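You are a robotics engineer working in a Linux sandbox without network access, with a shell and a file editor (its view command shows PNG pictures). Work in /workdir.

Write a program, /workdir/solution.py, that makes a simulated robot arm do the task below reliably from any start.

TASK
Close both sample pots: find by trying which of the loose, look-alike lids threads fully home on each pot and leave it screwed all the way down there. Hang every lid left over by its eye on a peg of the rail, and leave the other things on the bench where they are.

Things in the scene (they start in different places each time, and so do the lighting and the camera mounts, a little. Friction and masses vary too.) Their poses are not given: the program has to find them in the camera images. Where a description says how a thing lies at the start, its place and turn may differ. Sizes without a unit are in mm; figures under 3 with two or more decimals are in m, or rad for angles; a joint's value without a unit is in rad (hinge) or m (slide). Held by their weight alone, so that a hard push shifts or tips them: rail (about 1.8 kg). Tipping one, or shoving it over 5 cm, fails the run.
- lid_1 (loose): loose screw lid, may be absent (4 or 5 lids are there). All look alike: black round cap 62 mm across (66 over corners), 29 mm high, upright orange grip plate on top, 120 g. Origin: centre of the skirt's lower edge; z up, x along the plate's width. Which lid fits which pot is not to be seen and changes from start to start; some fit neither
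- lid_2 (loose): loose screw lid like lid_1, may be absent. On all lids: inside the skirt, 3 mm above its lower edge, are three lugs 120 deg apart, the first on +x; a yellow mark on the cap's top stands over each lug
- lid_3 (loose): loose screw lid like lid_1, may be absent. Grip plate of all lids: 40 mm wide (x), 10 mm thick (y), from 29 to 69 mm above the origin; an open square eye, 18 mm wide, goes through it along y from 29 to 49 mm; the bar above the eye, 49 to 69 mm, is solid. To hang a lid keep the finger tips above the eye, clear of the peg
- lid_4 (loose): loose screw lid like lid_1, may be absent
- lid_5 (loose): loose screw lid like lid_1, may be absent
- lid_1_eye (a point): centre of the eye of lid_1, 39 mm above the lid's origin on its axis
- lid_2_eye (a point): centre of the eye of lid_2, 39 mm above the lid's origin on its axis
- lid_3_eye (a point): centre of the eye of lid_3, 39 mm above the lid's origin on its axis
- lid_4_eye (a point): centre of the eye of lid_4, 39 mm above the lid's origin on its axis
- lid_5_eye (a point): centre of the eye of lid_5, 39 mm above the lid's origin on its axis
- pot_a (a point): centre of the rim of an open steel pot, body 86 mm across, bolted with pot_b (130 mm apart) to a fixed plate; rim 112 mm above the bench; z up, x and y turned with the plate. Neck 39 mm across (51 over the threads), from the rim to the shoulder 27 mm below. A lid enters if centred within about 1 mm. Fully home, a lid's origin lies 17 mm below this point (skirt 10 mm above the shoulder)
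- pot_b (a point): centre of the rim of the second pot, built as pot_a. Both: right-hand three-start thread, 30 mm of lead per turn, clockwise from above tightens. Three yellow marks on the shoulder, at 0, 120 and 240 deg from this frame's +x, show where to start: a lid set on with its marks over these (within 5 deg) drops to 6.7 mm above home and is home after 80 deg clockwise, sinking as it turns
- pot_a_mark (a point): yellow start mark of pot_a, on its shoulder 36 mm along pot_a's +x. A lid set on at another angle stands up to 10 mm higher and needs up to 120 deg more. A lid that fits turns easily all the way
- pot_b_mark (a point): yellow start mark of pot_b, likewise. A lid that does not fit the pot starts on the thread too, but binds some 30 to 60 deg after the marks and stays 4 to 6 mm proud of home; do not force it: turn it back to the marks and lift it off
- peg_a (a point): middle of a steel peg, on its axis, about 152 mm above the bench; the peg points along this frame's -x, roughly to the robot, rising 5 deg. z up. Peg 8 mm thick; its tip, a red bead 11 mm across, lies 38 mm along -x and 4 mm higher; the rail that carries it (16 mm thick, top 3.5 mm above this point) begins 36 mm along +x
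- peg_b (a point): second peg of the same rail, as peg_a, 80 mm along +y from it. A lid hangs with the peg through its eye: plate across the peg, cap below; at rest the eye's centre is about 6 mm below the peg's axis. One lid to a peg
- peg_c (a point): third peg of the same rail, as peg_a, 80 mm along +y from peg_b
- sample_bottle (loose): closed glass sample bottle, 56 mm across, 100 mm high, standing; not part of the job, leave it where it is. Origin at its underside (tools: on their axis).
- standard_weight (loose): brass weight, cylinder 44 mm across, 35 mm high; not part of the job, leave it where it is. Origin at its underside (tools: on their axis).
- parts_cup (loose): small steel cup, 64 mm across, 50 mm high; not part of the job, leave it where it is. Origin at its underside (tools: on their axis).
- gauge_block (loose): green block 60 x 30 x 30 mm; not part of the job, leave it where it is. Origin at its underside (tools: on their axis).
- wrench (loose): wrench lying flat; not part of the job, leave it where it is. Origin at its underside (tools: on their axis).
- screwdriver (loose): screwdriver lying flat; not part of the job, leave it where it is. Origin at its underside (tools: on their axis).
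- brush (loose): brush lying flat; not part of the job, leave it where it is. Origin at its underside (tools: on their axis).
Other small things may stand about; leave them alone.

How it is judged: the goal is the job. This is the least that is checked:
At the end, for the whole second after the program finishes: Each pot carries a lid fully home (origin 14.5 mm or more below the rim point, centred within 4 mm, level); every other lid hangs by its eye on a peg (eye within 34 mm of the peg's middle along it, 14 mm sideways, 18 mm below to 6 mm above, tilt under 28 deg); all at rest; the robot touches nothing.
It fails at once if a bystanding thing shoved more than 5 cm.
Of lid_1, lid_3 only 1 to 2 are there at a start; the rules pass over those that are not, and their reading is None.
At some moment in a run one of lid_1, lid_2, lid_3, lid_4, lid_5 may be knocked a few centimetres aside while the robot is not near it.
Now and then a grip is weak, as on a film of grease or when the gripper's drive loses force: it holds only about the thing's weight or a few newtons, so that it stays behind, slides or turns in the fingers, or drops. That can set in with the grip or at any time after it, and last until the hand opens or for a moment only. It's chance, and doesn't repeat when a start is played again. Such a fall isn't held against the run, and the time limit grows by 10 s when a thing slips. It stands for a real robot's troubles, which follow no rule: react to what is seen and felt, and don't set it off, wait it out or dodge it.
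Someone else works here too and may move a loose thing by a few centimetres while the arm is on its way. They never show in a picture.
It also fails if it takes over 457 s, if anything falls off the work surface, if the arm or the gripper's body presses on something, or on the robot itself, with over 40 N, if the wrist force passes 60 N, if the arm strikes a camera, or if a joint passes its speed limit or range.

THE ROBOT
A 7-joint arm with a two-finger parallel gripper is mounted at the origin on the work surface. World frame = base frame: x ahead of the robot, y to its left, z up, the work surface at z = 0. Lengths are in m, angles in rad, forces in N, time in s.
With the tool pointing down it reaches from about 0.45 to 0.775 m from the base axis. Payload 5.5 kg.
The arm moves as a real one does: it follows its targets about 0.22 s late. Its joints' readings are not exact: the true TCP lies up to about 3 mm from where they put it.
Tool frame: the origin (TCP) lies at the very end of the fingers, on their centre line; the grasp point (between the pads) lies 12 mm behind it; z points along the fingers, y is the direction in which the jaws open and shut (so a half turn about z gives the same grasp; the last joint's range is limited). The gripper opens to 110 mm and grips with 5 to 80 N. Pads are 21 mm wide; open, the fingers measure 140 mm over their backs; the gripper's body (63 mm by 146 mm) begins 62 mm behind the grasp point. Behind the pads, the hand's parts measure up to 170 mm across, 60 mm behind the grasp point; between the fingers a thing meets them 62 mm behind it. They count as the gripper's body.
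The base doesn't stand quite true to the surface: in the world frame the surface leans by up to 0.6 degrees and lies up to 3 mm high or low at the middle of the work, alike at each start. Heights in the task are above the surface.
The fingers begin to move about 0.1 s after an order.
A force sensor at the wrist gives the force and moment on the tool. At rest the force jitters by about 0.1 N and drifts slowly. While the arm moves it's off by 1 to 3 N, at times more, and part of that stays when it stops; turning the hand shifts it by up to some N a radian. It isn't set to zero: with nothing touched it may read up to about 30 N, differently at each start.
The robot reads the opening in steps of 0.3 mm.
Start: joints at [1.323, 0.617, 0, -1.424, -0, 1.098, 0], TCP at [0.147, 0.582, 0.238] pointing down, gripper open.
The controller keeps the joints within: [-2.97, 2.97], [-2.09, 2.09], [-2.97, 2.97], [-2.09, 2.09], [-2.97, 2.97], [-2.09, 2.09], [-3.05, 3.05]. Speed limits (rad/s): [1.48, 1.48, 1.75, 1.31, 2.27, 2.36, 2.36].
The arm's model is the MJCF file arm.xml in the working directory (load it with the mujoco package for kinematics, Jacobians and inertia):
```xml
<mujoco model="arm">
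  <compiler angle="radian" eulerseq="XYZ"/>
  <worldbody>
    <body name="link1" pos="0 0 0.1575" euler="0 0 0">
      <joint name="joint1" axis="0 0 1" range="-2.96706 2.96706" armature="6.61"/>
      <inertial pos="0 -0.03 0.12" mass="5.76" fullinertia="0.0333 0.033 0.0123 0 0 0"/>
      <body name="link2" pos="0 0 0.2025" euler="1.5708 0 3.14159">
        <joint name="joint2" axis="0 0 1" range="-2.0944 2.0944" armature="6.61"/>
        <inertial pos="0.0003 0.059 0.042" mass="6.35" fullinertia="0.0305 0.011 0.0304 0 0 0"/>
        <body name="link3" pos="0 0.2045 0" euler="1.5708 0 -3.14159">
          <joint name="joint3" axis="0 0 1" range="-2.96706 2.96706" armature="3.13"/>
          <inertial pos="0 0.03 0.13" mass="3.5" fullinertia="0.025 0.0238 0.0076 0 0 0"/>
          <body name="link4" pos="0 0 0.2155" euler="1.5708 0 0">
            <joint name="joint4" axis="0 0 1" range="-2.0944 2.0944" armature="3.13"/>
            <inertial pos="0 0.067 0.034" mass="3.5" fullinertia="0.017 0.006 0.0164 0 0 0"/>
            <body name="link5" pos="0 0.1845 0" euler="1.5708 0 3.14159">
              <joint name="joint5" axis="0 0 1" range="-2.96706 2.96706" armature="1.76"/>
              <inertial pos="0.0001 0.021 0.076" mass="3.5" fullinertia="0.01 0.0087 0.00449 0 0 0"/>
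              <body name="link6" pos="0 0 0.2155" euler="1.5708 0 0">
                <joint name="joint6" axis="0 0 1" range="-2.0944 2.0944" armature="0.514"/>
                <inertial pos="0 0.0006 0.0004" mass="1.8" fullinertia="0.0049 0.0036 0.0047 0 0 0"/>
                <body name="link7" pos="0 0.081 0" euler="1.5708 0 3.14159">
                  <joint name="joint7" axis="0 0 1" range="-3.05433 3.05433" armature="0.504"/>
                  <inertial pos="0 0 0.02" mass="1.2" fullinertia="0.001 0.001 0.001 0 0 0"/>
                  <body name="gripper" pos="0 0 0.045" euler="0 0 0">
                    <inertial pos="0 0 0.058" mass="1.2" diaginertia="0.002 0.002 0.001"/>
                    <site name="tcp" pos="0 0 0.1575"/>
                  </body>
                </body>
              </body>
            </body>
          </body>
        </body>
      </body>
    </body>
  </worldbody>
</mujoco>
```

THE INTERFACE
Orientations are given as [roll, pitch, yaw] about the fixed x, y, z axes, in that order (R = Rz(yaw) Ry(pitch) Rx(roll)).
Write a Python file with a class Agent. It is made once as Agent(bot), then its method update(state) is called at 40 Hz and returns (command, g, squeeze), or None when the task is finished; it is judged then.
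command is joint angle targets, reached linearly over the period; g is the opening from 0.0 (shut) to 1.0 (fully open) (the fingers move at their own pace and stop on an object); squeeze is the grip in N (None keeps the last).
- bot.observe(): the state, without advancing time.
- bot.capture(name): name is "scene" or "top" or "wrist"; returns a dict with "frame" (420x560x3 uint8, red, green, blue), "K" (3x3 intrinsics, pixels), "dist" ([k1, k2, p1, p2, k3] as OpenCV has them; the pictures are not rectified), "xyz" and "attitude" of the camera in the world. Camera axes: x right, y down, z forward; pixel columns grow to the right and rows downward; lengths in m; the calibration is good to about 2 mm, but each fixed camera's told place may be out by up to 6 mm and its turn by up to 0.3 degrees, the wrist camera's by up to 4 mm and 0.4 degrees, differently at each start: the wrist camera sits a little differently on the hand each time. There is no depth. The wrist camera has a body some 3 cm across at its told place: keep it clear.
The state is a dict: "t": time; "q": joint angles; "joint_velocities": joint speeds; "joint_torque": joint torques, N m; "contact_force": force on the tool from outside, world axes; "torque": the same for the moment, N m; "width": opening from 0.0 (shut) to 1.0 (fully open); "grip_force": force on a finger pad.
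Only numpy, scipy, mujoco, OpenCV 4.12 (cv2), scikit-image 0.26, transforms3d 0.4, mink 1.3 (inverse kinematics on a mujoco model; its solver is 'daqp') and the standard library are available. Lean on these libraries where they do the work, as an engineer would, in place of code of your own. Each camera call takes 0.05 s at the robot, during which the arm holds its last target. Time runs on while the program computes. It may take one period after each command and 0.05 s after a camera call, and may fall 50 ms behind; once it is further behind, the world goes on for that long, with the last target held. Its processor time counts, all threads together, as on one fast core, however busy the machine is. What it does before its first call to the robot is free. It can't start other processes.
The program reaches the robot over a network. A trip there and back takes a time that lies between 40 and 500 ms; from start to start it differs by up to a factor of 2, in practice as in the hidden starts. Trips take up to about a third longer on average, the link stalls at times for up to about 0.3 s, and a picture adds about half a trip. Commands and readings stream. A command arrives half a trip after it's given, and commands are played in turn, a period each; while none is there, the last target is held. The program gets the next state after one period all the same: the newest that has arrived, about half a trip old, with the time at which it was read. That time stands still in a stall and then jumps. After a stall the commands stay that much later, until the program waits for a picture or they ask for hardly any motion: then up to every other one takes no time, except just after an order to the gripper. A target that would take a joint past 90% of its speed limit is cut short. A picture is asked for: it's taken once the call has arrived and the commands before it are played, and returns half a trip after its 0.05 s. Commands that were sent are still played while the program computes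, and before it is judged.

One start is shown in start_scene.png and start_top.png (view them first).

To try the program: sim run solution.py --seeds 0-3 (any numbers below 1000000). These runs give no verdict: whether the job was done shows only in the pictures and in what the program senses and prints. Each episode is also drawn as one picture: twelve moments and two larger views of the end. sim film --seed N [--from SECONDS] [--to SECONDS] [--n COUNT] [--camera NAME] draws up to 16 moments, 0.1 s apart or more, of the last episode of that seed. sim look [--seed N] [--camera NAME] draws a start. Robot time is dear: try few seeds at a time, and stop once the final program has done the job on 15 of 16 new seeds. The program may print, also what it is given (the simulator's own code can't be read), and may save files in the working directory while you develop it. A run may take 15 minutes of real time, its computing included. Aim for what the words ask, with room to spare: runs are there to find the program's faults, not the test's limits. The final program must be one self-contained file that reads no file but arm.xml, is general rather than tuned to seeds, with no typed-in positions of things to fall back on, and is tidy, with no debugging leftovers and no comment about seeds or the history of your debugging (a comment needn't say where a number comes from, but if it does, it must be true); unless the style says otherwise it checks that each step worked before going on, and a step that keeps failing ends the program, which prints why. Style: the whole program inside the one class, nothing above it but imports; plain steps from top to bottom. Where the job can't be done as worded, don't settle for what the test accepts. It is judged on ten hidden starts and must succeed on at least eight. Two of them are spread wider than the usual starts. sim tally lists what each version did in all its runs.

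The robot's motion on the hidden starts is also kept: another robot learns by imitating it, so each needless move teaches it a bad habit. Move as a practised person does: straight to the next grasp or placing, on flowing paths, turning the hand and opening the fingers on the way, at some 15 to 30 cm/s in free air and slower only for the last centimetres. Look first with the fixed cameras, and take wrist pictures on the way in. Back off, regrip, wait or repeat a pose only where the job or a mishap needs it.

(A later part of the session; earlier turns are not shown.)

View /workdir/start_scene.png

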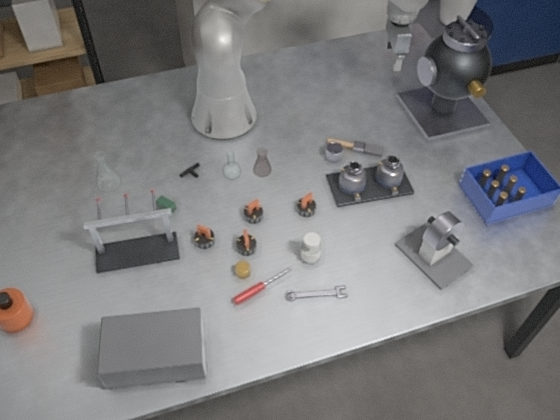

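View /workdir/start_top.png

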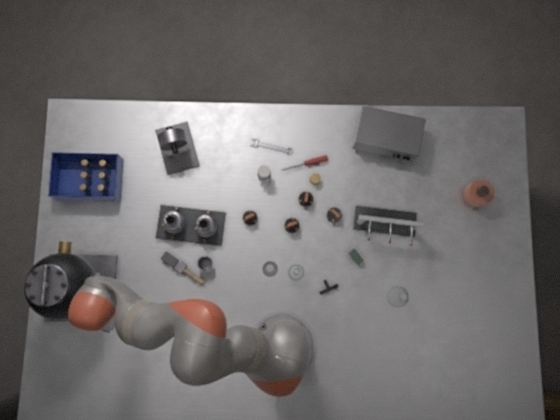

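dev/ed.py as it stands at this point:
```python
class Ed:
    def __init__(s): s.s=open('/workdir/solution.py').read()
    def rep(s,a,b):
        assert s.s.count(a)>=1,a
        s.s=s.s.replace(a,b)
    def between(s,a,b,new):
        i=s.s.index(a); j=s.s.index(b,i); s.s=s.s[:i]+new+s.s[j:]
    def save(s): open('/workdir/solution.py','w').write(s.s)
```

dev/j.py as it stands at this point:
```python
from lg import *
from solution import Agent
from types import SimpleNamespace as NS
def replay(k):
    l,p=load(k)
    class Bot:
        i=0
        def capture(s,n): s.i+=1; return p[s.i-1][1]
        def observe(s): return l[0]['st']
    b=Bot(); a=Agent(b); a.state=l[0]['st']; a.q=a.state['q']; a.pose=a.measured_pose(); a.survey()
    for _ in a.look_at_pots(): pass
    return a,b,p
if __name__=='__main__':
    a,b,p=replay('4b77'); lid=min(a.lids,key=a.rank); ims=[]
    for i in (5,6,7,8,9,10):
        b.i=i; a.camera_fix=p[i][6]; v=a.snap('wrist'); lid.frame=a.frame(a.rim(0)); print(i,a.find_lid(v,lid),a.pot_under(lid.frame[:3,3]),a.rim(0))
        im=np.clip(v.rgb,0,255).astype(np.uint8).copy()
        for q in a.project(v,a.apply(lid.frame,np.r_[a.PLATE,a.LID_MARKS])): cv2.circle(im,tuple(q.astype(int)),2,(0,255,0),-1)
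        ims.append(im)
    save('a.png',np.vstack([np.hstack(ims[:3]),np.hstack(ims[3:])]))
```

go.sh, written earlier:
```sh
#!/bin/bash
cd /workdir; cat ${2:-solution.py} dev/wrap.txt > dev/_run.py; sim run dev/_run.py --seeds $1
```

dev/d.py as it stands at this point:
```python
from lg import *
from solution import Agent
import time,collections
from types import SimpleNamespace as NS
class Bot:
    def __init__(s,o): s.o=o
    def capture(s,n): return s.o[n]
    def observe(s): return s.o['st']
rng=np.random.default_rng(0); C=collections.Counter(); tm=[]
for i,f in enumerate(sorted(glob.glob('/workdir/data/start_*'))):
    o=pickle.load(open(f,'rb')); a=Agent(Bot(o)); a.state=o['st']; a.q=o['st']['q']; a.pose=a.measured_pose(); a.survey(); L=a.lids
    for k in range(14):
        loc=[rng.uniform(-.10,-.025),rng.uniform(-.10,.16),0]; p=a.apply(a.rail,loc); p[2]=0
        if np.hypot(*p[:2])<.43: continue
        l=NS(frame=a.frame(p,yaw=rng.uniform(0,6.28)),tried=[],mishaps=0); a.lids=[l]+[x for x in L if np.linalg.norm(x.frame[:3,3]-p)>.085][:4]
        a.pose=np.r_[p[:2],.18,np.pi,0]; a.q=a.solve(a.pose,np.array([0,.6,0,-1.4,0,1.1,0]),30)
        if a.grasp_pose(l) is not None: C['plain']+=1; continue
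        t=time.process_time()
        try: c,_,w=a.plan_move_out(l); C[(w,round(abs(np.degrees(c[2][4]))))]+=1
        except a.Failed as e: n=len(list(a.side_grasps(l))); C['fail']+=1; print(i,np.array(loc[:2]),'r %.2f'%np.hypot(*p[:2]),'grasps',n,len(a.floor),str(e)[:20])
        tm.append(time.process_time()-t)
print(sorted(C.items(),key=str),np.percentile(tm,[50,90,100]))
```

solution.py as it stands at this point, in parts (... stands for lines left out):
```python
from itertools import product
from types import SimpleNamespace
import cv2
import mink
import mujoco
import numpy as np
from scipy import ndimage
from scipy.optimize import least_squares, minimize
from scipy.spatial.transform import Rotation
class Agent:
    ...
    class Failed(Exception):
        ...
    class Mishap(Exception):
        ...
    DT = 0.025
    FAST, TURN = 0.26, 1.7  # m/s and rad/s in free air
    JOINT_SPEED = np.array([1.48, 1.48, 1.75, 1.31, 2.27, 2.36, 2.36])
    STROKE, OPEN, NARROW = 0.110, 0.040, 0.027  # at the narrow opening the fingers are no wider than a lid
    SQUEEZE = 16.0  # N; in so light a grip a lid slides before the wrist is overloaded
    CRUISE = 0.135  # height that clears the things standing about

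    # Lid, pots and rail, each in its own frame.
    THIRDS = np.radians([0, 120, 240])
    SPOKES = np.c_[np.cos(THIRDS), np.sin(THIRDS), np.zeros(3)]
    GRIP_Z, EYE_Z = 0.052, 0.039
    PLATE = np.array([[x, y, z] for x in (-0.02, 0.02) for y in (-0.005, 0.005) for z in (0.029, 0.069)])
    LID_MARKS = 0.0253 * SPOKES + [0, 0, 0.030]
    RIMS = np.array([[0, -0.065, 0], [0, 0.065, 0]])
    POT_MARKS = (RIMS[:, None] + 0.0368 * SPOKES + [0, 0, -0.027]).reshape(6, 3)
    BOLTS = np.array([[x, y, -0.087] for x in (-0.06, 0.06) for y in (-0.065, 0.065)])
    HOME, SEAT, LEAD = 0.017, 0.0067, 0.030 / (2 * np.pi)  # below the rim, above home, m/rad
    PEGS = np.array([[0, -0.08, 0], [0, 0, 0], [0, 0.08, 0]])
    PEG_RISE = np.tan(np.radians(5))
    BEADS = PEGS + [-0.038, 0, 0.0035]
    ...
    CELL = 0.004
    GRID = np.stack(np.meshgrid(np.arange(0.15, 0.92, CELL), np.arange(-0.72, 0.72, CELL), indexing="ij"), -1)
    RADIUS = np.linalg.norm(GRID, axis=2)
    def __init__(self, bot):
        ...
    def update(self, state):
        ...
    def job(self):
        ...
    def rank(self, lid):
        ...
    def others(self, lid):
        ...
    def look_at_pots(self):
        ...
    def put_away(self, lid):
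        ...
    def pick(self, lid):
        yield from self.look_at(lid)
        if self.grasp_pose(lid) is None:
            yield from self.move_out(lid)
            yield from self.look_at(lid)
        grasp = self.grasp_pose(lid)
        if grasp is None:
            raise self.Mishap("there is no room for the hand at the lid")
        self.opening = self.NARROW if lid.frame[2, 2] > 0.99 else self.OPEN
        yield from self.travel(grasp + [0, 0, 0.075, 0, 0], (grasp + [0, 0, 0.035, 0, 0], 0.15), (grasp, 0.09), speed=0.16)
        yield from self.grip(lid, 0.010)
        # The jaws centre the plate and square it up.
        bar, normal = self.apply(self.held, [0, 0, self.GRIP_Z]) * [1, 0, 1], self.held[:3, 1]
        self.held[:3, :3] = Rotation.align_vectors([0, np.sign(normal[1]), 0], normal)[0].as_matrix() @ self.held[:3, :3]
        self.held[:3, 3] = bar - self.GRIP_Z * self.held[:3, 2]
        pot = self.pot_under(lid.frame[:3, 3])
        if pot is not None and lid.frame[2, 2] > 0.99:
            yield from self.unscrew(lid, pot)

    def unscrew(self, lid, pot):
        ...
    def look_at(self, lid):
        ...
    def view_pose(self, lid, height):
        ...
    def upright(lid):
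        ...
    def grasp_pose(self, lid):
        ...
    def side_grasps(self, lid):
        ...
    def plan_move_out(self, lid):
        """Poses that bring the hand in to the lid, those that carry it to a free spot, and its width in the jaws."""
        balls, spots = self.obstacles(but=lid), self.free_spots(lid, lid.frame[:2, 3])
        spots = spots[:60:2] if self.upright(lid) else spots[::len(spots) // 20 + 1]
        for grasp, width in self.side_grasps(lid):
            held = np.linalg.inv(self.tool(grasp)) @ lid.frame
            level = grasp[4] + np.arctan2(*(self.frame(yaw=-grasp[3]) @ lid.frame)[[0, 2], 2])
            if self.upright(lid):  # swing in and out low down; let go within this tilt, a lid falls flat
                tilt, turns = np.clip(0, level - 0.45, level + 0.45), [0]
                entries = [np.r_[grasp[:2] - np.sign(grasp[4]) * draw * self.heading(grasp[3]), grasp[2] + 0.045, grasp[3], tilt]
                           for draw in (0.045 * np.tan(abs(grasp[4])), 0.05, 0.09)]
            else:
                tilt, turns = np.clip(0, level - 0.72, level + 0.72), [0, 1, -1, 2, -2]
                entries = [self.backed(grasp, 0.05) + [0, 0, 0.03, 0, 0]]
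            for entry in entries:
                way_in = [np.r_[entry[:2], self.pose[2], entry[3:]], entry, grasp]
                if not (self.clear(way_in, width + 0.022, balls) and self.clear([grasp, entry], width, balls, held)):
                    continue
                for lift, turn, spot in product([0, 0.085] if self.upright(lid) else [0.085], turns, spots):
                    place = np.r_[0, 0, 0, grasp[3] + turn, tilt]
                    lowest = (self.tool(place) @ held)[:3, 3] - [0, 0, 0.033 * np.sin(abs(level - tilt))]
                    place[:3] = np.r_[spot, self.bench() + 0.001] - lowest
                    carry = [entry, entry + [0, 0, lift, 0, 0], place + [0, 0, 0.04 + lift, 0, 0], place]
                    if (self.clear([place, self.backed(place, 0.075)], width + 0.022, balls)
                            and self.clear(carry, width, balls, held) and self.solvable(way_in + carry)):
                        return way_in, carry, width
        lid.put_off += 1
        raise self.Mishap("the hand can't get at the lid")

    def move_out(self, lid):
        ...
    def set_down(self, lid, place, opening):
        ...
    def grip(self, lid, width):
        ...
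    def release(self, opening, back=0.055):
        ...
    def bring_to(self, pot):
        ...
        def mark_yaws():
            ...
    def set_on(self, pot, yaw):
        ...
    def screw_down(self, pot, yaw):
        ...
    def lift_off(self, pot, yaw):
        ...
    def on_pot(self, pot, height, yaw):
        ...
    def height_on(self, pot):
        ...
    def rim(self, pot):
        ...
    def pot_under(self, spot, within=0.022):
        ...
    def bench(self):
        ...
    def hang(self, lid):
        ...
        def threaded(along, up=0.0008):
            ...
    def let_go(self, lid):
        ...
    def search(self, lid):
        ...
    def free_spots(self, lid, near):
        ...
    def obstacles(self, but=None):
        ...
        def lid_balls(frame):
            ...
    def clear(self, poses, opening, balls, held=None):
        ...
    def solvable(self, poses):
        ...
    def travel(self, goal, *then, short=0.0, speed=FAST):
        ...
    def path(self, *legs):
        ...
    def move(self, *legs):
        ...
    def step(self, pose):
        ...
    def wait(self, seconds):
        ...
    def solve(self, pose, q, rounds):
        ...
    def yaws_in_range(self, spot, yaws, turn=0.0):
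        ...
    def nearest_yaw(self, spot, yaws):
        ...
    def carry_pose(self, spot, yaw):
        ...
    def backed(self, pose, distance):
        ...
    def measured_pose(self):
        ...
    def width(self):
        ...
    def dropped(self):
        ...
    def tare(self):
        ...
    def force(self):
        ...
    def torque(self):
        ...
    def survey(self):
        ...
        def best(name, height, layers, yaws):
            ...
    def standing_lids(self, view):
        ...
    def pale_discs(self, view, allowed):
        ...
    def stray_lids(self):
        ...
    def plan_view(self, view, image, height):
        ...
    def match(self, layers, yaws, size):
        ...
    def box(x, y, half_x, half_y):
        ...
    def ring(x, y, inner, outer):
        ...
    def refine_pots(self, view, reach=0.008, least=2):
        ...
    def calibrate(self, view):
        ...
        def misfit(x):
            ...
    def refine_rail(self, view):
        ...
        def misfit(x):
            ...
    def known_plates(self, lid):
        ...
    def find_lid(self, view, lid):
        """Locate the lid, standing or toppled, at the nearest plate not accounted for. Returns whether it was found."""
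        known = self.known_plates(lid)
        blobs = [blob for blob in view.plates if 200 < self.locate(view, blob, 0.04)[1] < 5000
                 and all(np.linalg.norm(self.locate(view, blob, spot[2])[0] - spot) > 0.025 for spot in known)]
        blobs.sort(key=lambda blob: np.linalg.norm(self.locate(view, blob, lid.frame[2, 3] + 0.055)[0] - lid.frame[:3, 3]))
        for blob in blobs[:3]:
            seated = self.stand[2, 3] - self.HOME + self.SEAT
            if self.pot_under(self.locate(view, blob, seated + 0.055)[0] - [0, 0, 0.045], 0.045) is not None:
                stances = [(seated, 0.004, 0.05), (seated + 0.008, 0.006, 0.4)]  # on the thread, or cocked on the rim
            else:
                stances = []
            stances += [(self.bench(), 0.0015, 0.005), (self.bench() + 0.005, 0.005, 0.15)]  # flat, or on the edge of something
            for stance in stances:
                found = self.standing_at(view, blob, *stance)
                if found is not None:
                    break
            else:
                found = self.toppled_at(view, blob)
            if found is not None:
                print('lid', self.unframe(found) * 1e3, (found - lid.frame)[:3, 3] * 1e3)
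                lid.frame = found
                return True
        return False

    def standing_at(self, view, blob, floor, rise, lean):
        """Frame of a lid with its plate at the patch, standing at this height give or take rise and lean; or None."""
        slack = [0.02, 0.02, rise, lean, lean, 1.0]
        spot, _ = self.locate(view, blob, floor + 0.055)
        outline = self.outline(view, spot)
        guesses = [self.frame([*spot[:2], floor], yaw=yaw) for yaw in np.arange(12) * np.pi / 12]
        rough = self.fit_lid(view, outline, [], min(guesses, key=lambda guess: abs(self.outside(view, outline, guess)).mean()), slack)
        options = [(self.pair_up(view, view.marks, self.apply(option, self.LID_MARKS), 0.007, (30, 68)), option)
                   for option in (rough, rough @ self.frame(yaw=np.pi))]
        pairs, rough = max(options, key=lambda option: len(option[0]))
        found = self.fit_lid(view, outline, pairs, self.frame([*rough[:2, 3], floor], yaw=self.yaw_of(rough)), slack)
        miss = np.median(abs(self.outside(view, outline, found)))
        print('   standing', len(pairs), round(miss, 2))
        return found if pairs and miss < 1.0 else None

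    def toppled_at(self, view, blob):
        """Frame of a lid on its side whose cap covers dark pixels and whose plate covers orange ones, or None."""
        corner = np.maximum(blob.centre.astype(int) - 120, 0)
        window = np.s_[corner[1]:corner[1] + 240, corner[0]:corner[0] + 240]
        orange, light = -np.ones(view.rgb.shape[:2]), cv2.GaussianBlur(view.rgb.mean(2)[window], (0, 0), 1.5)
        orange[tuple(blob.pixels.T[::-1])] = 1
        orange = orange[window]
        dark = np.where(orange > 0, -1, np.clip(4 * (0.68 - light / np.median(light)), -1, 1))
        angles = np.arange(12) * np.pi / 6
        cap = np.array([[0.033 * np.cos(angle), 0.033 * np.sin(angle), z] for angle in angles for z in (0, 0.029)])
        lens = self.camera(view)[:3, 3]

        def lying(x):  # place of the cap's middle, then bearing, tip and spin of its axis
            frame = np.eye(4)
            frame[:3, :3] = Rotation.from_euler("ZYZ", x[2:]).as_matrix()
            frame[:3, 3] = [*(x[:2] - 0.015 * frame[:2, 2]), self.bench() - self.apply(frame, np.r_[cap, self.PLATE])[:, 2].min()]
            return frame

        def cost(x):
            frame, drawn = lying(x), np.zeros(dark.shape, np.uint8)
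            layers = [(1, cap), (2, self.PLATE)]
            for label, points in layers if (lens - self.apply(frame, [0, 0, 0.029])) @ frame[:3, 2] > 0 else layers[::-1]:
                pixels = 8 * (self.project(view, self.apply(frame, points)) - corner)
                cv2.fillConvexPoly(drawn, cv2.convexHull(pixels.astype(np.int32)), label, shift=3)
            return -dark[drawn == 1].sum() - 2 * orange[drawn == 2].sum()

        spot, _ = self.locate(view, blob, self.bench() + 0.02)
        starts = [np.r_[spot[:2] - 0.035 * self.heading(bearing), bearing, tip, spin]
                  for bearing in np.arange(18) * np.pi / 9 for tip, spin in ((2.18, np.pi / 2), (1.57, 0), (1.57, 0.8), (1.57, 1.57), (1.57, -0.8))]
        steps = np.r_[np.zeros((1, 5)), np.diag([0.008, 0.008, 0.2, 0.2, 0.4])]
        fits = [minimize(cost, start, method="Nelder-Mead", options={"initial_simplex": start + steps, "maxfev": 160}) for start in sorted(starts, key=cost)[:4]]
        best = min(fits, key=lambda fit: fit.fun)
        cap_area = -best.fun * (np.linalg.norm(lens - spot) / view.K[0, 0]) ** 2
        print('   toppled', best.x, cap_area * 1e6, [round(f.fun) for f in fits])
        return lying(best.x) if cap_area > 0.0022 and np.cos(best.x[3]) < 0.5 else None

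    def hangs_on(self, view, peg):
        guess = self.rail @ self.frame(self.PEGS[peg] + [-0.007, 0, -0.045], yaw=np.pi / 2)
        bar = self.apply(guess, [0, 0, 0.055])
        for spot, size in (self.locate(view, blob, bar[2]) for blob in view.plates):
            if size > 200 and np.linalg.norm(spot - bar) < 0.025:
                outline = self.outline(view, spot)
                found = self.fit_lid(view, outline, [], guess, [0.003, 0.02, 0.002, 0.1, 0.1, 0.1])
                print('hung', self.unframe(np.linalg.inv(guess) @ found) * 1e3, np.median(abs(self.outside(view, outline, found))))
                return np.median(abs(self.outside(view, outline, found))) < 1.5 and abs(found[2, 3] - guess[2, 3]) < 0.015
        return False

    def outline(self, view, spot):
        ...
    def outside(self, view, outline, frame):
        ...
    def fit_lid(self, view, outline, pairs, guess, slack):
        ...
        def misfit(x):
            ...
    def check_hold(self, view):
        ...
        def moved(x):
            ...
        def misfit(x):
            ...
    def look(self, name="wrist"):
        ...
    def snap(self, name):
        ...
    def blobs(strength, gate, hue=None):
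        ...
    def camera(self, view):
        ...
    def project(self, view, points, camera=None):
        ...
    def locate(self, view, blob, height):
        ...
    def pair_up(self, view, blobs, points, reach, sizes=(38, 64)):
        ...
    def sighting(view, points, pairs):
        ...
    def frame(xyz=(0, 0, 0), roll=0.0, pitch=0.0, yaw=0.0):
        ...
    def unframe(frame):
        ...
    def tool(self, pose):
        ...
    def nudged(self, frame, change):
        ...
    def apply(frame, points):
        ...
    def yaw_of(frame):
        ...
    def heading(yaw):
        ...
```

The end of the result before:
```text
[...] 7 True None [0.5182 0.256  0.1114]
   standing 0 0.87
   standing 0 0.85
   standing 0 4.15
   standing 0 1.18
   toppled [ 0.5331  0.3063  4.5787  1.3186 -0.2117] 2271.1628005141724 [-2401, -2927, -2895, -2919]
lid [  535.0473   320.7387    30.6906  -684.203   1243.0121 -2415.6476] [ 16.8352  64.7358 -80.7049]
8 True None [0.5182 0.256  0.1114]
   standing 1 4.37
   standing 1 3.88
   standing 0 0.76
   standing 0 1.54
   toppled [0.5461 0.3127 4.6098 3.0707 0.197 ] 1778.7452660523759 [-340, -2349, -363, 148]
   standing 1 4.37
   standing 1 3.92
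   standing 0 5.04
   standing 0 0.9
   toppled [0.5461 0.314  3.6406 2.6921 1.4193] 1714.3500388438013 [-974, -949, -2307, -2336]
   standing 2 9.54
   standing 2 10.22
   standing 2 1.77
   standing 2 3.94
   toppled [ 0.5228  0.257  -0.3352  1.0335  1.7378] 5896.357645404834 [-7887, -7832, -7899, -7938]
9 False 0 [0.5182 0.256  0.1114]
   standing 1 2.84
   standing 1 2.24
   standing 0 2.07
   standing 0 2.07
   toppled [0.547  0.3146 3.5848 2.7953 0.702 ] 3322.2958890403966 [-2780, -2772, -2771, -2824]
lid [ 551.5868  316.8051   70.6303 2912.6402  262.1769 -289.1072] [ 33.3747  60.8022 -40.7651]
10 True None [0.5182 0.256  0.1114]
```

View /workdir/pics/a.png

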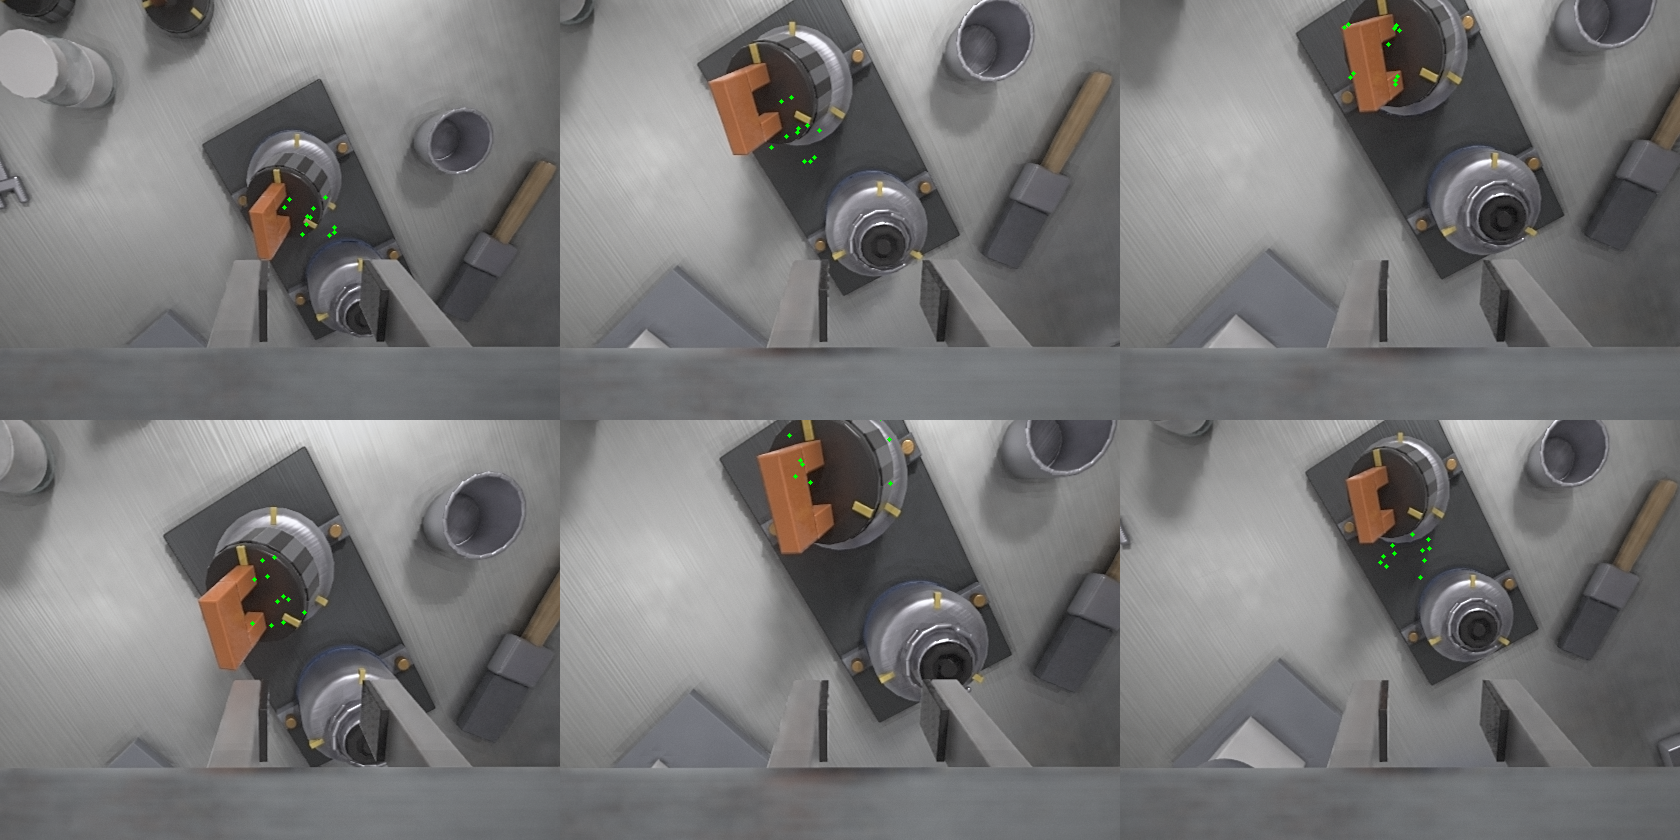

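```bash
cd /workdir/dev && cat > e8.py <<'E'
from ed import Ed
e=Ed()
e.between("            seated = self.stand[2, 3]","            for stance in stances","""            seated = self.stand[2, 3] - self.HOME + self.SEAT
            pot = self.pot_under(self.locate(view, blob, seated + 0.055)[0] - [0, 0, 0.045], 0.05)
            stances = [(self.bench(), 0.0015, 0.005), (self.bench() + 0.005, 0.005, 0.15)]  # flat, or on the edge of something
            if pot is not None:  # on the thread, or cocked on the rim
                stances = [(seated, 0.004, 0.05), (seated + 0.008, 0.006, 0.2, self.rim(pot))] + stances
""")
e.between("    def standing_at(self","    def toppled_at",'''    def standing_at(self, view, blob, floor, rise, lean, foot=None):
        """Frame of a lid with its plate at the patch and its origin at about the floor height, or None.

        The lid stands upright, or leans from the foot to the patch, give or take rise (m) and lean (rad).
        """
        slack = [0.02, 0.02, rise, lean, lean, 1.0]
        spot, _ = self.locate(view, blob, floor + 0.055)
        outline = self.outline(view, spot)
        base = self.frame([*(spot if foot is None else foot)[:2], floor])
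        base[:3, :3] = Rotation.align_vectors(spot - base[:3, 3], [0, 0, 1])[0].as_matrix()
        guesses = [base @ self.frame(yaw=yaw) for yaw in np.arange(12) * np.pi / 12]
        guess = min(guesses, key=lambda guess: abs(self.outside(view, outline, guess)).mean())
        rough = self.fit_lid(view, outline, [], guess, slack)
        options = [(self.pair_up(view, view.marks, self.apply(option, self.LID_MARKS), 0.007, (30, 68)), option)
                   for option in (rough, rough @ self.frame(yaw=np.pi))]
        pairs, rough = max(options, key=lambda option: len(option[0]))
        x, y, *_, yaw = self.unframe(np.linalg.inv(base) @ rough)
        found = self.fit_lid(view, outline, pairs, base @ self.frame([x, y, 0], yaw=yaw), slack)
        miss = np.median(abs(self.outside(view, outline, found)))
        print('   standing', len(pairs), round(miss, 2))
        return found if pairs and miss < 1.0 else None

''')
e.between("        def cost(x):","        spot, _ = self.locate(view, blob, self.bench() + 0.02)","""        def draw(x):  # 1 for the cap, 2 for the plate
            frame, drawn = lying(x), np.zeros(dark.shape, np.uint8)
            layers = [(1, cap), (2, self.PLATE)]
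            for label, points in layers if (lens - self.apply(frame, [0, 0, 0.029])) @ frame[:3, 2] > 0 else layers[::-1]:
                pixels = 8 * (self.project(view, self.apply(frame, points)) - corner)
                cv2.fillConvexPoly(drawn, cv2.convexHull(pixels.astype(np.int32)), label, shift=3)
            return drawn

        def cost(x):
            drawn = draw(x)
            return -dark[drawn == 1].sum() - 2 * orange[drawn == 2].sum()

""")
e.between("        best = min(fits,","    def hangs_on","""        best = min(fits, key=lambda fit: fit.fun).x
        drawn = draw(best)
        overlap = ((drawn == 2) & (orange > 0)).sum() / ((drawn == 2) | (orange > 0)).sum()
        print('   toppled', best, overlap, dark[drawn == 1].mean())
        return lying(best) if overlap > 0.5 and dark[drawn == 1].mean() > 0.3 and np.cos(best[3]) < 0.5 else None

""")
e.save()
E
python e8.py; python j.py; cat > k.py <<'E'
from j import *
a,b,p=replay('a73f'); lid=min(a.lids,key=a.rank); a.lids.remove(lid); lid=min(a.lids,key=a.rank)
for i in (13,14):
    b.i=i; a.camera_fix=p[i][6]; v=a.snap('wrist'); lid.frame=a.frame([.47,.14,0]); print(i,a.find_lid(v,lid))
a.pose=np.r_[.47,.14,.185,3.8,0]; a.q=a.solve(a.pose,a.q,30)
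try: print(a.plan_move_out(lid))
except Exception as e: print(e, list(a.side_grasps(lid)))
E
python k.py
```

View /workdir/pics/a.png

```text
pots 4 [513.8 320.9 111.4   0.8   0.4  68.1   0.    0.1  -0.2   0.5   0.7   0.2] 0.33
   standing 0 1.04
   standing 0 0.96
   standing 0 2.98
   standing 0 0.89
   toppled [0.5046 0.3181 5.8142 2.5423 0.6395] 0.34290843806104127 0.42589256
   standing 0 1.04
   standing 0 0.86
   standing 0 11.94
   standing 1 0.87
lid [  545.4826   237.5058   100.1323   414.9161  -399.5339 -2418.298 ] [ 27.2705 -18.4971 -11.2632]
5 True None [0.5182 0.256  0.1114]
   standing 1 5.15
   standing 0 0.97
   standing 0 5.42
   standing 0 1.11
   toppled [ 0.544   0.311   4.5051  2.2951 -0.1319] 0.21495327102803738 0.644125
   standing 1 1.22
   standing 1 1.12
   standing 0 15.79
   standing 1 0.29
lid [  520.8135   257.1871    99.6411  -455.9157  -307.4566 -1843.3666] [  2.6014   1.1842 -11.7544]
6 True 0 [0.5182 0.256  0.1114]
   standing 1 3.93
   standing 1 2.99
   standing 0 1.52
   standing 0 1.26
   toppled [0.5484 0.3122 3.6537 2.7508 2.0305] 0.0 0.38236693
   standing 2 6.51
   standing 2 1.24
   standing 0 16.79
   standing 2 6.66
   toppled [0.5141 0.2557 5.7589 1.7614 1.1159] 0.532898041185334 0.46094257
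lid [ 501.3345  263.0705   37.2669 1782.3331  446.0658 1138.9125] [-16.8776   7.0676 -74.1286]
7 True None [0.5182 0.256  0.1114]
   standing 0 0.87
   standing 0 0.88
   standing 0 4.15
   standing 0 1.18
   toppled [ 0.5331  0.3063  4.5787  1.3186 -0.2117] 0.6576819407008087 0.25426576
   standing 1 2.53
   standing 2 3.17
   standing 2 3.38
   standing 2 0.6
lid [  521.0121   257.3589   102.4071  -418.7269  -300.4816 -1863.4253] [ 2.8     1.3561 -8.9884]
8 True 0 [0.5182 0.256  0.1114]
   standing 1 4.37
   standing 1 2.64
   standing 0 0.76
   standing 0 1.54
   toppled [0.5461 0.3127 4.6098 3.0707 0.197 ] 0.0 0.3408875
   standing 1 4.37
   standing 1 1.46
   standing 0 5.04
   standing 0 0.9
   toppled [0.5461 0.314  3.6406 2.6921 1.4193] 0.0 0.3350361
   standing 2 9.54
   standing 2 1.17
   standing 2 1.77
   standing 2 3.94
   toppled [ 0.5228  0.257  -0.3352  1.0335  1.7378] 0.5516838946315439 0.4389151
9 False 0 [0.5182 0.256  0.1114]
   standing 1 2.84
   standing 0 0.76
   standing 0 2.07
   standing 0 2.07
   toppled [0.547  0.3146 3.5848 2.7953 0.702 ] 0.0 0.6462622
   standing 2 5.33
   standing 2 0.46
lid [  517.5073   258.5289   101.543   -522.5821  -318.6254 -1850.1809] [-0.7048  2.526  -9.8525]
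10 True 0 [0.5182 0.256  0.1114]
pots 4 [ 451.3  378.6  110.8   -1.3   -1.4 -148.1    0.     0.1   -0.4   -1.7   -0.9   -0.3] 0.23
   standing 0 1.53
   standing 0 3.78
   toppled [0.4653 0.1364 3.6933 2.0533 1.3944] 0.6233766233766234 0.4438694
lid [ 476.5805  143.3887   41.0071 2059.7123  156.0502 -936.6294] [ 6.5805  3.3887 41.0071]
13 True
   standing 0 3.83
   standing 0 4.6
   toppled [0.4652 0.1333 3.7958 2.099  1.679 ] 0.8623853211009175 0.60211426
lid [ 475.4521  141.2052   41.7233 2101.5075  -93.4191 -971.3123] [ 5.4521  1.2052 41.7233]
14 True
the hand can't get at the lid [(array([ 0.4665,  0.1343,  0.0263,  3.7958, -0.2094]), 0.064), (array([0.4665, 0.1343, 0.0263, 0.6542, 0.2094]), 0.064), (array([0.4652, 0.1333, 0.0262, 3.7958, 0.    ]), 0.064), (array([0.4652, 0.1333, 0.0262, 0.6542, 0.    ]), 0.064)]
```

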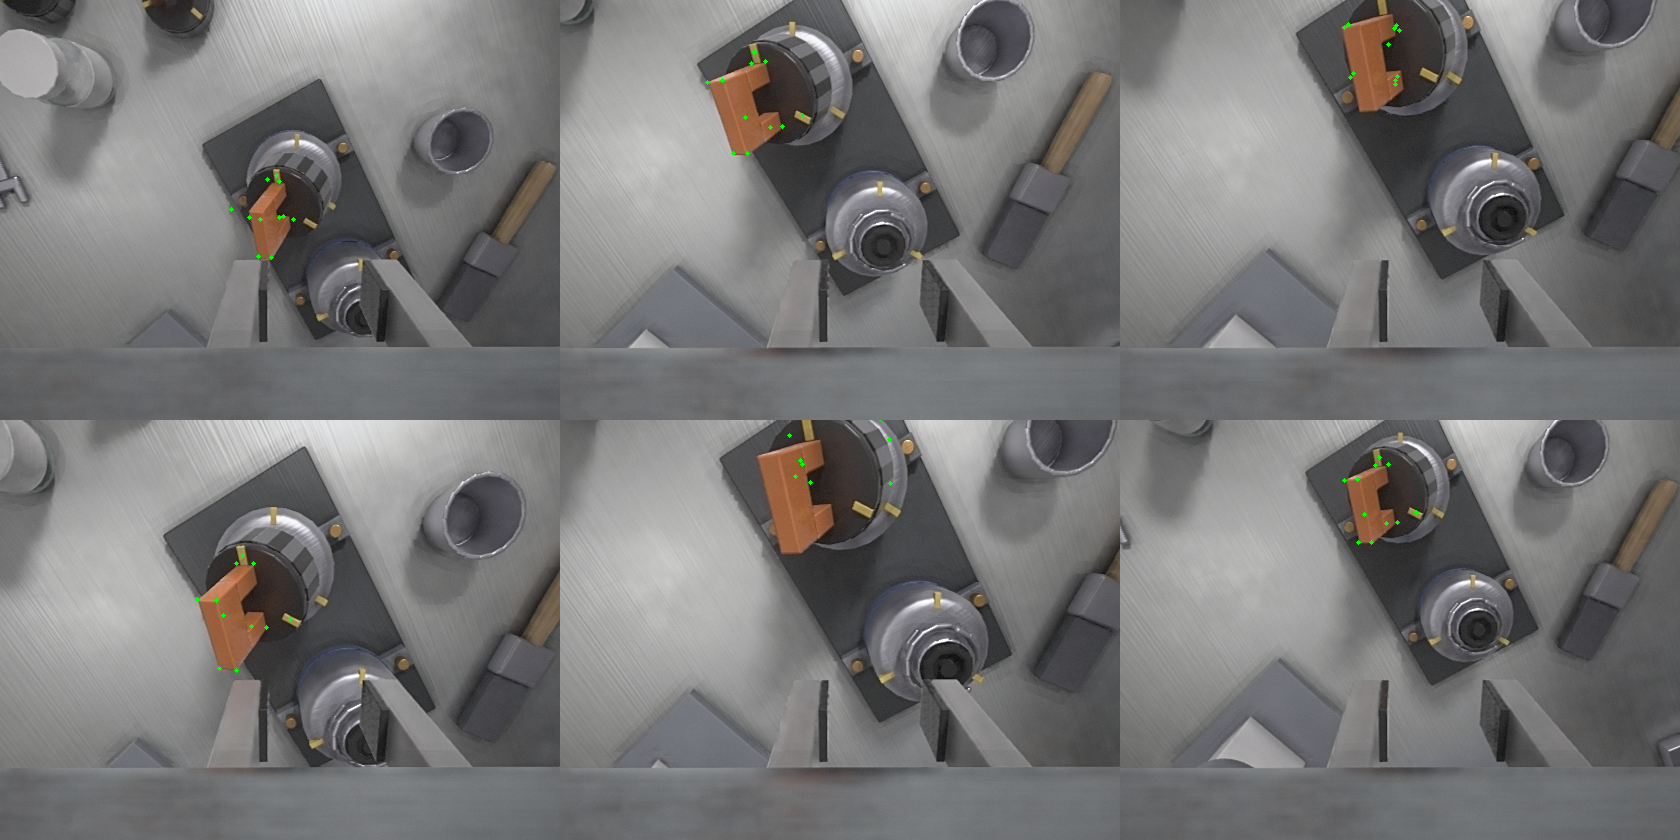

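```bash
cd /workdir/dev && cat > e9.py <<'E'
from ed import Ed
e=Ed()
e.rep("overlap > 0.5 and","overlap > 0.58 and")
e.rep("""        angles = np.arange(12) * np.pi / 6
        cap = np.array([[0.033 * np.cos(angle), 0.033 * np.sin(angle), z] for angle in angles for z in (0, 0.029)])
""","")
e.rep("np.r_[cap, self.PLATE]","np.r_[self.CAP, self.PLATE]")
e.rep("[(1, cap), (2","[(1, self.CAP), (2")
e.rep("    LID_MARKS =","    CAP = np.array([[0.033 * np.cos(a), 0.033 * np.sin(a), z] for a in np.arange(12) * np.pi / 6 for z in (0, 0.029)])\n    LID_MARKS =")
e.rep("""            else:
                tilt, turns = np.clip(0, level - 0.72, level + 0.72), [0, 1, -1, 2, -2]
""","""            else:  # stand it up; with no room to lean in, only turn it round for another try
                tilt, turns = (np.clip(0, level - 0.72, level + 0.72), [0, 1, -1, 2, -2]) if grasp[4] else (0, [1.6, -1.6])
""")
e.between("                    lowest = (self.tool(place)","                    carry = [entry","""                    body = self.apply(self.tool(place) @ held, np.r_[self.CAP, self.PLATE])
                    place[:3] = *(spot - body[:, :2].mean(0)), self.bench() + 0.001 - body[:, 2].min()
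""")
e.between("        yield from self.look_at(lid)\n        if self.grasp_pose","        self.opening = self.NARROW if","""        for _ in range(4):
            yield from self.look_at(lid)
            grasp = self.grasp_pose(lid)
            if grasp is not None:
                break
            yield from self.move_out(lid)
        else:
            raise self.Mishap("there is no room for the hand at the lid")
""")
e.save()
E
python e9.py; python k.py | tail -3; sed -i 's/mishaps=0)/mishaps=0,put_off=0)/; s/except a.Failed/except (a.Failed,a.Mishap)/' d.py; python d.py | tail -1; cd ..; sed -i 's/s._drops < 4/s._drops < 2/' dev/drop.txt; dev/go.sh 19-22 dev/drop.txt | grep -v -E '^    (pots|rail|bottomed|tight|seat|   stand)'
```

```text
lid [ 475.4521  141.2052   41.7233 2101.5075  -93.4191 -971.3123] [ 5.4521  1.2052 41.7233]
14 True
([array([0.4652, 0.1333, 0.185 , 3.7958, 0.    ]), array([0.4652, 0.1333, 0.1062, 3.7958, 0.    ]), array([0.4652, 0.1333, 0.0262, 3.7958, 0.    ])], [array([0.4652, 0.1333, 0.1062, 3.7958, 0.    ]), array([0.4652, 0.1333, 0.1912, 3.7958, 0.    ]), array([0.4749, 0.148 , 0.1522, 5.3958, 0.    ]), array([0.4749, 0.148 , 0.0272, 5.3958, 0.    ])], 0.064)
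[('fail', 30), ('plain', 46), ((0.01, 10), 26), ((0.01, 20), 22), ((0.01, 30), 19), ((0.01, 40), 21), ((0.01, 50), 6), ((0.04, 0), 19), ((0.04, 10), 22), ((0.04, 20), 31), ((0.04, 30), 19), ((0.04, 40), 22), ((0.04, 50), 9), ((0.064, 0), 1), ((0.064, 14), 11), ((0.064, 21), 11), ((0.064, 28), 11), ((0.064, 35), 7), ((0.064, 7), 1)] [0.0287 0.1569 4.0655]
seed 19: ran (110.86 s, 0.88 s of it while the program computed)
  peaks (forces smoothed over 0.04 s; joint_speed as a share of its limit): {'wrist_N': 34.75, 'joint_speed': 0.77}; upsets: ['lid_5 knocked at 13.6 s']
  printed:
    /workdir/data/run_1799223306.89_9f2f.pks
    lid [ 565.9648  129.6309   -1.0834    0.3479    0.0063 -196.347 ] [2.0833 2.1795 0.7903]
    DROP 8.9167 [ 0.5644  0.13    0.1608  2.9494 -0.    ]
    10 s: the lid slipped out of the fingers
    lid [ 543.6606   99.8339   -0.7538   -0.5731    0.1729 -215.965 ] [-16.3809 -36.9197   1.1199]
    lid [ 543.8502  100.0955   -1.1854    0.8897    0.0877 -214.0097] [ 0.1896  0.2616 -0.4316]
    DROP 15.425 [ 0.5354  0.1114  0.1872  3.1848 -0.    ]
    hold 1 [-3.8124  2.037   0.0717] pitch 0.1 [0. 0.] edge -0.0 dx 2.3
    21 s: the lid did not enter
    lid [ 561.844   252.8329   -1.2234   -0.2846    0.5097 1923.0414] [ 1.9625 -2.6185  0.9243]
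    hold 1 [-1.9627 -0.6842 -0.0265] pitch 0.3 [-0.  0.] edge -0.2 dx 0.4
    lid [  493.2831    16.0524    -1.8493     0.5441     0.0487 -1985.5293] [1.4017 0.601  0.0244]
    hold 2 [-2.1786 -0.3803 -1.3157] pitch 0.1 [-0.2 -0.4  0.2  0.3] edge 0.1 dx -0.7
    hold 2 [-2.1051  0.0339 -1.5528] pitch 0.3 [-0.2 -0.3  0.2  0.3] edge -0.0 dx 0.0
    hung [ -0.0587   3.0036  -0.0189  61.1806  -4.5212 -11.7902] 0.25664066402362096
    lid [  525.664    -81.2842    -1.7638     0.2816    -0.2058 -1328.586 ] [-30.2174 -16.7356   0.1099]
    lid [  525.8465   -81.8523    -1.7374     1.7859     0.0017 -1324.7409] [ 0.1825 -0.5682  0.0264]
    hold 2 [-1.7548 -0.0546 -1.1844] pitch 0.2 [-0.2 -0.4  0.2  0.3] edge -0.0 dx -0.2
    hold 2 [-2.4898  0.1575 -2.0772] pitch 0.1 [-0.2 -0.3  0.2  0.3] edge 0.0 dx -0.1
    hung [ 0.049   3.1819  0.064  66.9739 -9.6127 -2.7651] 0.24511449283883735
    lid [ 654.6039  -42.1263   -0.7809   -1.1636    0.4281 1196.6026] [ 2.7225 -1.5777  1.0928]
    hold 1 [-1.4997 -0.211  -0.0218] pitch 0.1 [-0.  0.] edge -0.1 dx -0.0
    Done: both pots are closed and the other lids hang on the rail.
seed 20: ran (141.19 s, 0.92 s of it while the program computed)
  peaks (forces smoothed over 0.04 s; joint_speed as a share of its limit): {'wrist_N': 35.38, 'joint_speed': 0.68}; upsets: ['lid_1 was moved 26 mm at 5.4 s']
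  printed:
    /workdir/data/run_1799223306.88_9e32.pks
    lid [ 460.1612  120.2432   -0.4124   -0.1721   -0.2441 2376.9826] [2.3388 3.3101 0.1516]
    DROP 8.7167 [ 0.4603  0.1242  0.1846  2.4856 -0.    ]
    9 s: the lid slipped out of the fingers
    lid [ 427.0382   74.5095    0.7562   -0.1482   -1.7152 2258.6004] [-37.8907 -55.9269   1.3202]
    lid [ 426.0851   74.7996   -0.3476   -0.6469   -0.1803 2273.3397] [-0.9532  0.2901 -1.1038]
    DROP 16.175 [ 0.476   0.1743  0.1894  4.2571 -0.0002]
    hold 2 [-2.341  -0.221   7.5033] pitch 0.2 [ 0.3  0.3 -0.3 -0.2] edge -0.2 dx -0.8
    17 s: the lid has shifted in the fingers
    lid [  437.8878   123.5519    -0.24       0.8861    -0.2239 -2020.9578] [ 0.0654 -1.3813  0.324 ]
    hold 2 [-2.409  -0.757  -0.5988] pitch 0.4 [-0.1  0.2  0.1 -0.2] edge -0.1 dx -0.9
    hold 1 [-1.8716  0.0893  0.8115] pitch 0.2 [ 0. -0.] edge 0.1 dx 0.5
    lid [548.7341  62.7222   1.2461   0.6046   0.7039 -79.6092] [-21.0883  17.789    1.8101]
    lid [548.5527  62.7807   0.6872   0.2309   0.4775 -78.6638] [-0.1815  0.0586 -0.5589]
    hold 1 [-1.7998 -0.0616  0.0137] pitch 0.0 [-0.  0.] edge -0.0 dx 0.3
    hold 1 [-1.3972 -0.0894  0.6814] pitch 0.6 [-0.  0.] edge -0.3 dx 0.0
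    hung [ -0.4664   4.9168   0.1579  96.8175   3.9932 -10.3604] 0.25639934692996746
    lid [  465.8334     1.3045    -0.2284     0.4639    -0.3756 -2391.4587] [4.011  4.3714 0.3356]
    78 s: the lid slipped out of the fingers
    lid [  466.1085     0.9117    -0.366      1.2001    -0.1623 -2394.638 ] [ 0.2955 -0.4005  0.123 ]
    hold 2 [-2.4669 -0.1467 -0.9613] pitch 0.2 [-0.2 -0.2  0.2  0.2] edge 0.1 dx -0.9
    89 s: the lid slid in the fingers as it was set on
    lid [  516.5116   253.5714   101.9311   -11.8641     6.9853 -2139.5057] [-2.1337 -2.785   4.2547]
    hold 2 [-1.8998  0.2482 -0.035 ] pitch 2.0 [ 0.  -0.1  0.   0.2] edge -0.7 dx -0.2
    hold 2 [-1.7394  0.0906  0.6345] pitch 2.0 [-0.2 -0.1  0.2  0. ] edge 0.1 dx 0.0
    hung [-0.8092  4.2187  0.2203 78.1061  7.1737 -7.0529] 0.19706560599175305
    lid [ 663.8765   -4.6911    1.0355    0.4021    0.8267 2365.3087] [ 6.0541 -1.6243  1.5995]
    hold 1 [-2.1825 -0.2868  0.0819] pitch -0.3 [-0. -0.] edge 0.2 dx 0.7
    lid [ 443.0097 -101.5317   -0.2323   -0.8613   -0.1077 2456.2651] [5.1873 1.5351 0.3317]
    hold 2 [-2.0987 -0.0714 -0.456 ] pitch 0.3 [-0.1 -0.3  0.1  0.3] edge -0.1 dx -0.6
    hung [  1.1198   2.2514   0.0572  45.7701 -14.8331  -7.5944] 0.13353361563086708
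    Done: both pots are closed and the other lids hang on the rail.
seed 21: ran (27.51 s, 1.78 s of it while the program computed)
  peaks (forces smoothed over 0.04 s; joint_speed as a share of its limit): {'wrist_N': 3.16, 'joint_speed': 0.7}
  printed:
    /workdir/data/run_1799223307.03_7540.pks
    lid [ 398.1777  171.9142   -0.8508   -1.0269   -0.102  1358.2494] [-5.1303  1.2913  0.3821]
    hold 2 [-1.2456 -0.4717 -0.7106] pitch 0.1 [-0.1  0.1  0.1 -0.1] edge 0.0 dx 0.3
    DROP 10.7167 [0.4287 0.2747 0.1893 4.0405 0.0015]
    11 s: the lid slipped out of the fingers
       toppled [ 0.6124  0.0843  5.4371  1.7259 -0.3395] 0.0 0.60917956
       toppled [0.2762 0.1106 1.8197 2.1465 1.4732] 0.9197166469893743 0.3995578
    lid [  279.321     98.4325    42.0126  2148.697     81.8429 -2839.4069] [-10.679  -21.5675  43.3753]
       toppled [0.2772 0.1105 1.8254 2.1336 1.4672] 0.9333917616126205 0.20357992
       toppled [0.277  0.1102 1.8385 2.1373 1.5391] 0.9139922978177151 0.369606
    lid [  280.3522    98.0421    42.032   2137.5305    26.7489 -2856.8415] [ 1.0312 -0.3904  0.0194]
       toppled [0.2768 0.1107 1.8207 2.124  1.4587] 0.9392605633802817 0.22071098
       toppled [0.2786 0.1103 1.8822 2.1185 1.5492] 0.9148387096774193 0.36379623
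    lid [  282.5068    98.1221    41.9049  2118.627     18.4532 -2818.9658] [ 2.1546  0.08   -0.1272]
       toppled [0.276  0.1104 1.8073 2.1258 1.4361] 0.9251101321585903 0.20974082
    Stopped: a lid is not to be found
seed 22: ran (47.66 s, 2.12 s of it while the program computed)
  peaks (forces smoothed over 0.04 s; joint_speed as a share of its limit): {'wrist_N': 29.68, 'joint_speed': 0.73}
  printed:
    /workdir/data/run_1799223306.88_a48f.pks
    lid [ 398.3925  152.7507   -2.4638   -0.79      0.4118 1253.8542] [4.6726 2.1584 0.1959]
    hold 1 [-1.9285 -0.9431 -0.1074] pitch 1.1 [-0.   0.1] edge -0.6 dx 0.3
    DROP 12.65 [0.5074 0.2462 0.1682 3.277  0.0187]
    13 s: the lid slipped out of the fingers
    lid [ 509.3952  244.6744  101.267   215.6745   61.7974 -116.0196] [-1.6358 -2.017   2.1668]
    18 s: the lid is not in its place in the hand
       toppled [ 0.4796  0.24   -0.0553  1.1836 -0.1827] 0.5972660357518401 0.39983726
    lid [ 465.6914  240.7718   27.1481 -419.2032 1144.5898 -510.4076] [-45.4294   3.6217 -71.9522]
       toppled [ 0.4775  0.2253  0.3334  1.3154 -0.2052] 0.4640586797066015 0.3283769
    lid [512.1432 243.0958 102.6221 460.9925  -5.1085  16.9498] [46.4518  2.324  75.474 ]
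       toppled [ 0.4793  0.2396  6.2517  1.203  -0.1688] 0.5736095965103599 0.42249092
    lid [511.415  242.5207 103.2813 445.6819  33.9422  14.5136] [-0.7282 -0.5751  0.6593]
    27 s: the fingers did not close on the lid
       toppled [ 0.4888  0.2396  0.0398  0.2651 -0.0647] 0.717219589257504 0.48656952
    lid [510.945  242.3842 102.8522 418.1247  21.8682  16.2507] [-0.4699 -0.1365 -0.4291]
    31 s: the fingers did not close on the lid
       toppled [ 0.477   0.2323  6.2999  1.2035 -0.2756] 0.5794306703397613 0.3370241
    lid [508.7296 241.1647 102.7682 596.2189 104.0251  26.6215] [-2.2155 -1.2196 -0.084 ]
    36 s: the fingers did not close on the lid
       toppled [0.4798 0.269  4.943  2.1475 1.9487] 0.6289104638619202 0.08334063
    lid [509.4508 237.0912 102.2381 532.8128  -9.4285 192.3679] [ 0.7213 -4.0734 -0.5302]
    41 s: the fingers did not close on the lid
       toppled [ 0.4677  0.2294 -0.0219  1.5572 -0.2426] 0.6780595369349504 0.18255572
    lid [509.1232 236.8821 101.6392 534.9357 -20.7563 173.947 ] [-0.3276 -0.2091 -0.5989]
    46 s: the fingers did not close on the lid
    Stopped: one lid keeps going wrong: the fingers did not close on the lid
seed 19 drawn, picture: /workdir/pics/film_63_19.png
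seed 20 drawn, picture: /workdir/pics/film_63_20.png
seed 21 drawn, picture: /workdir/pics/film_63_21.png
seed 22 drawn, picture: /workdir/pics/film_63_22.png
4 run
```

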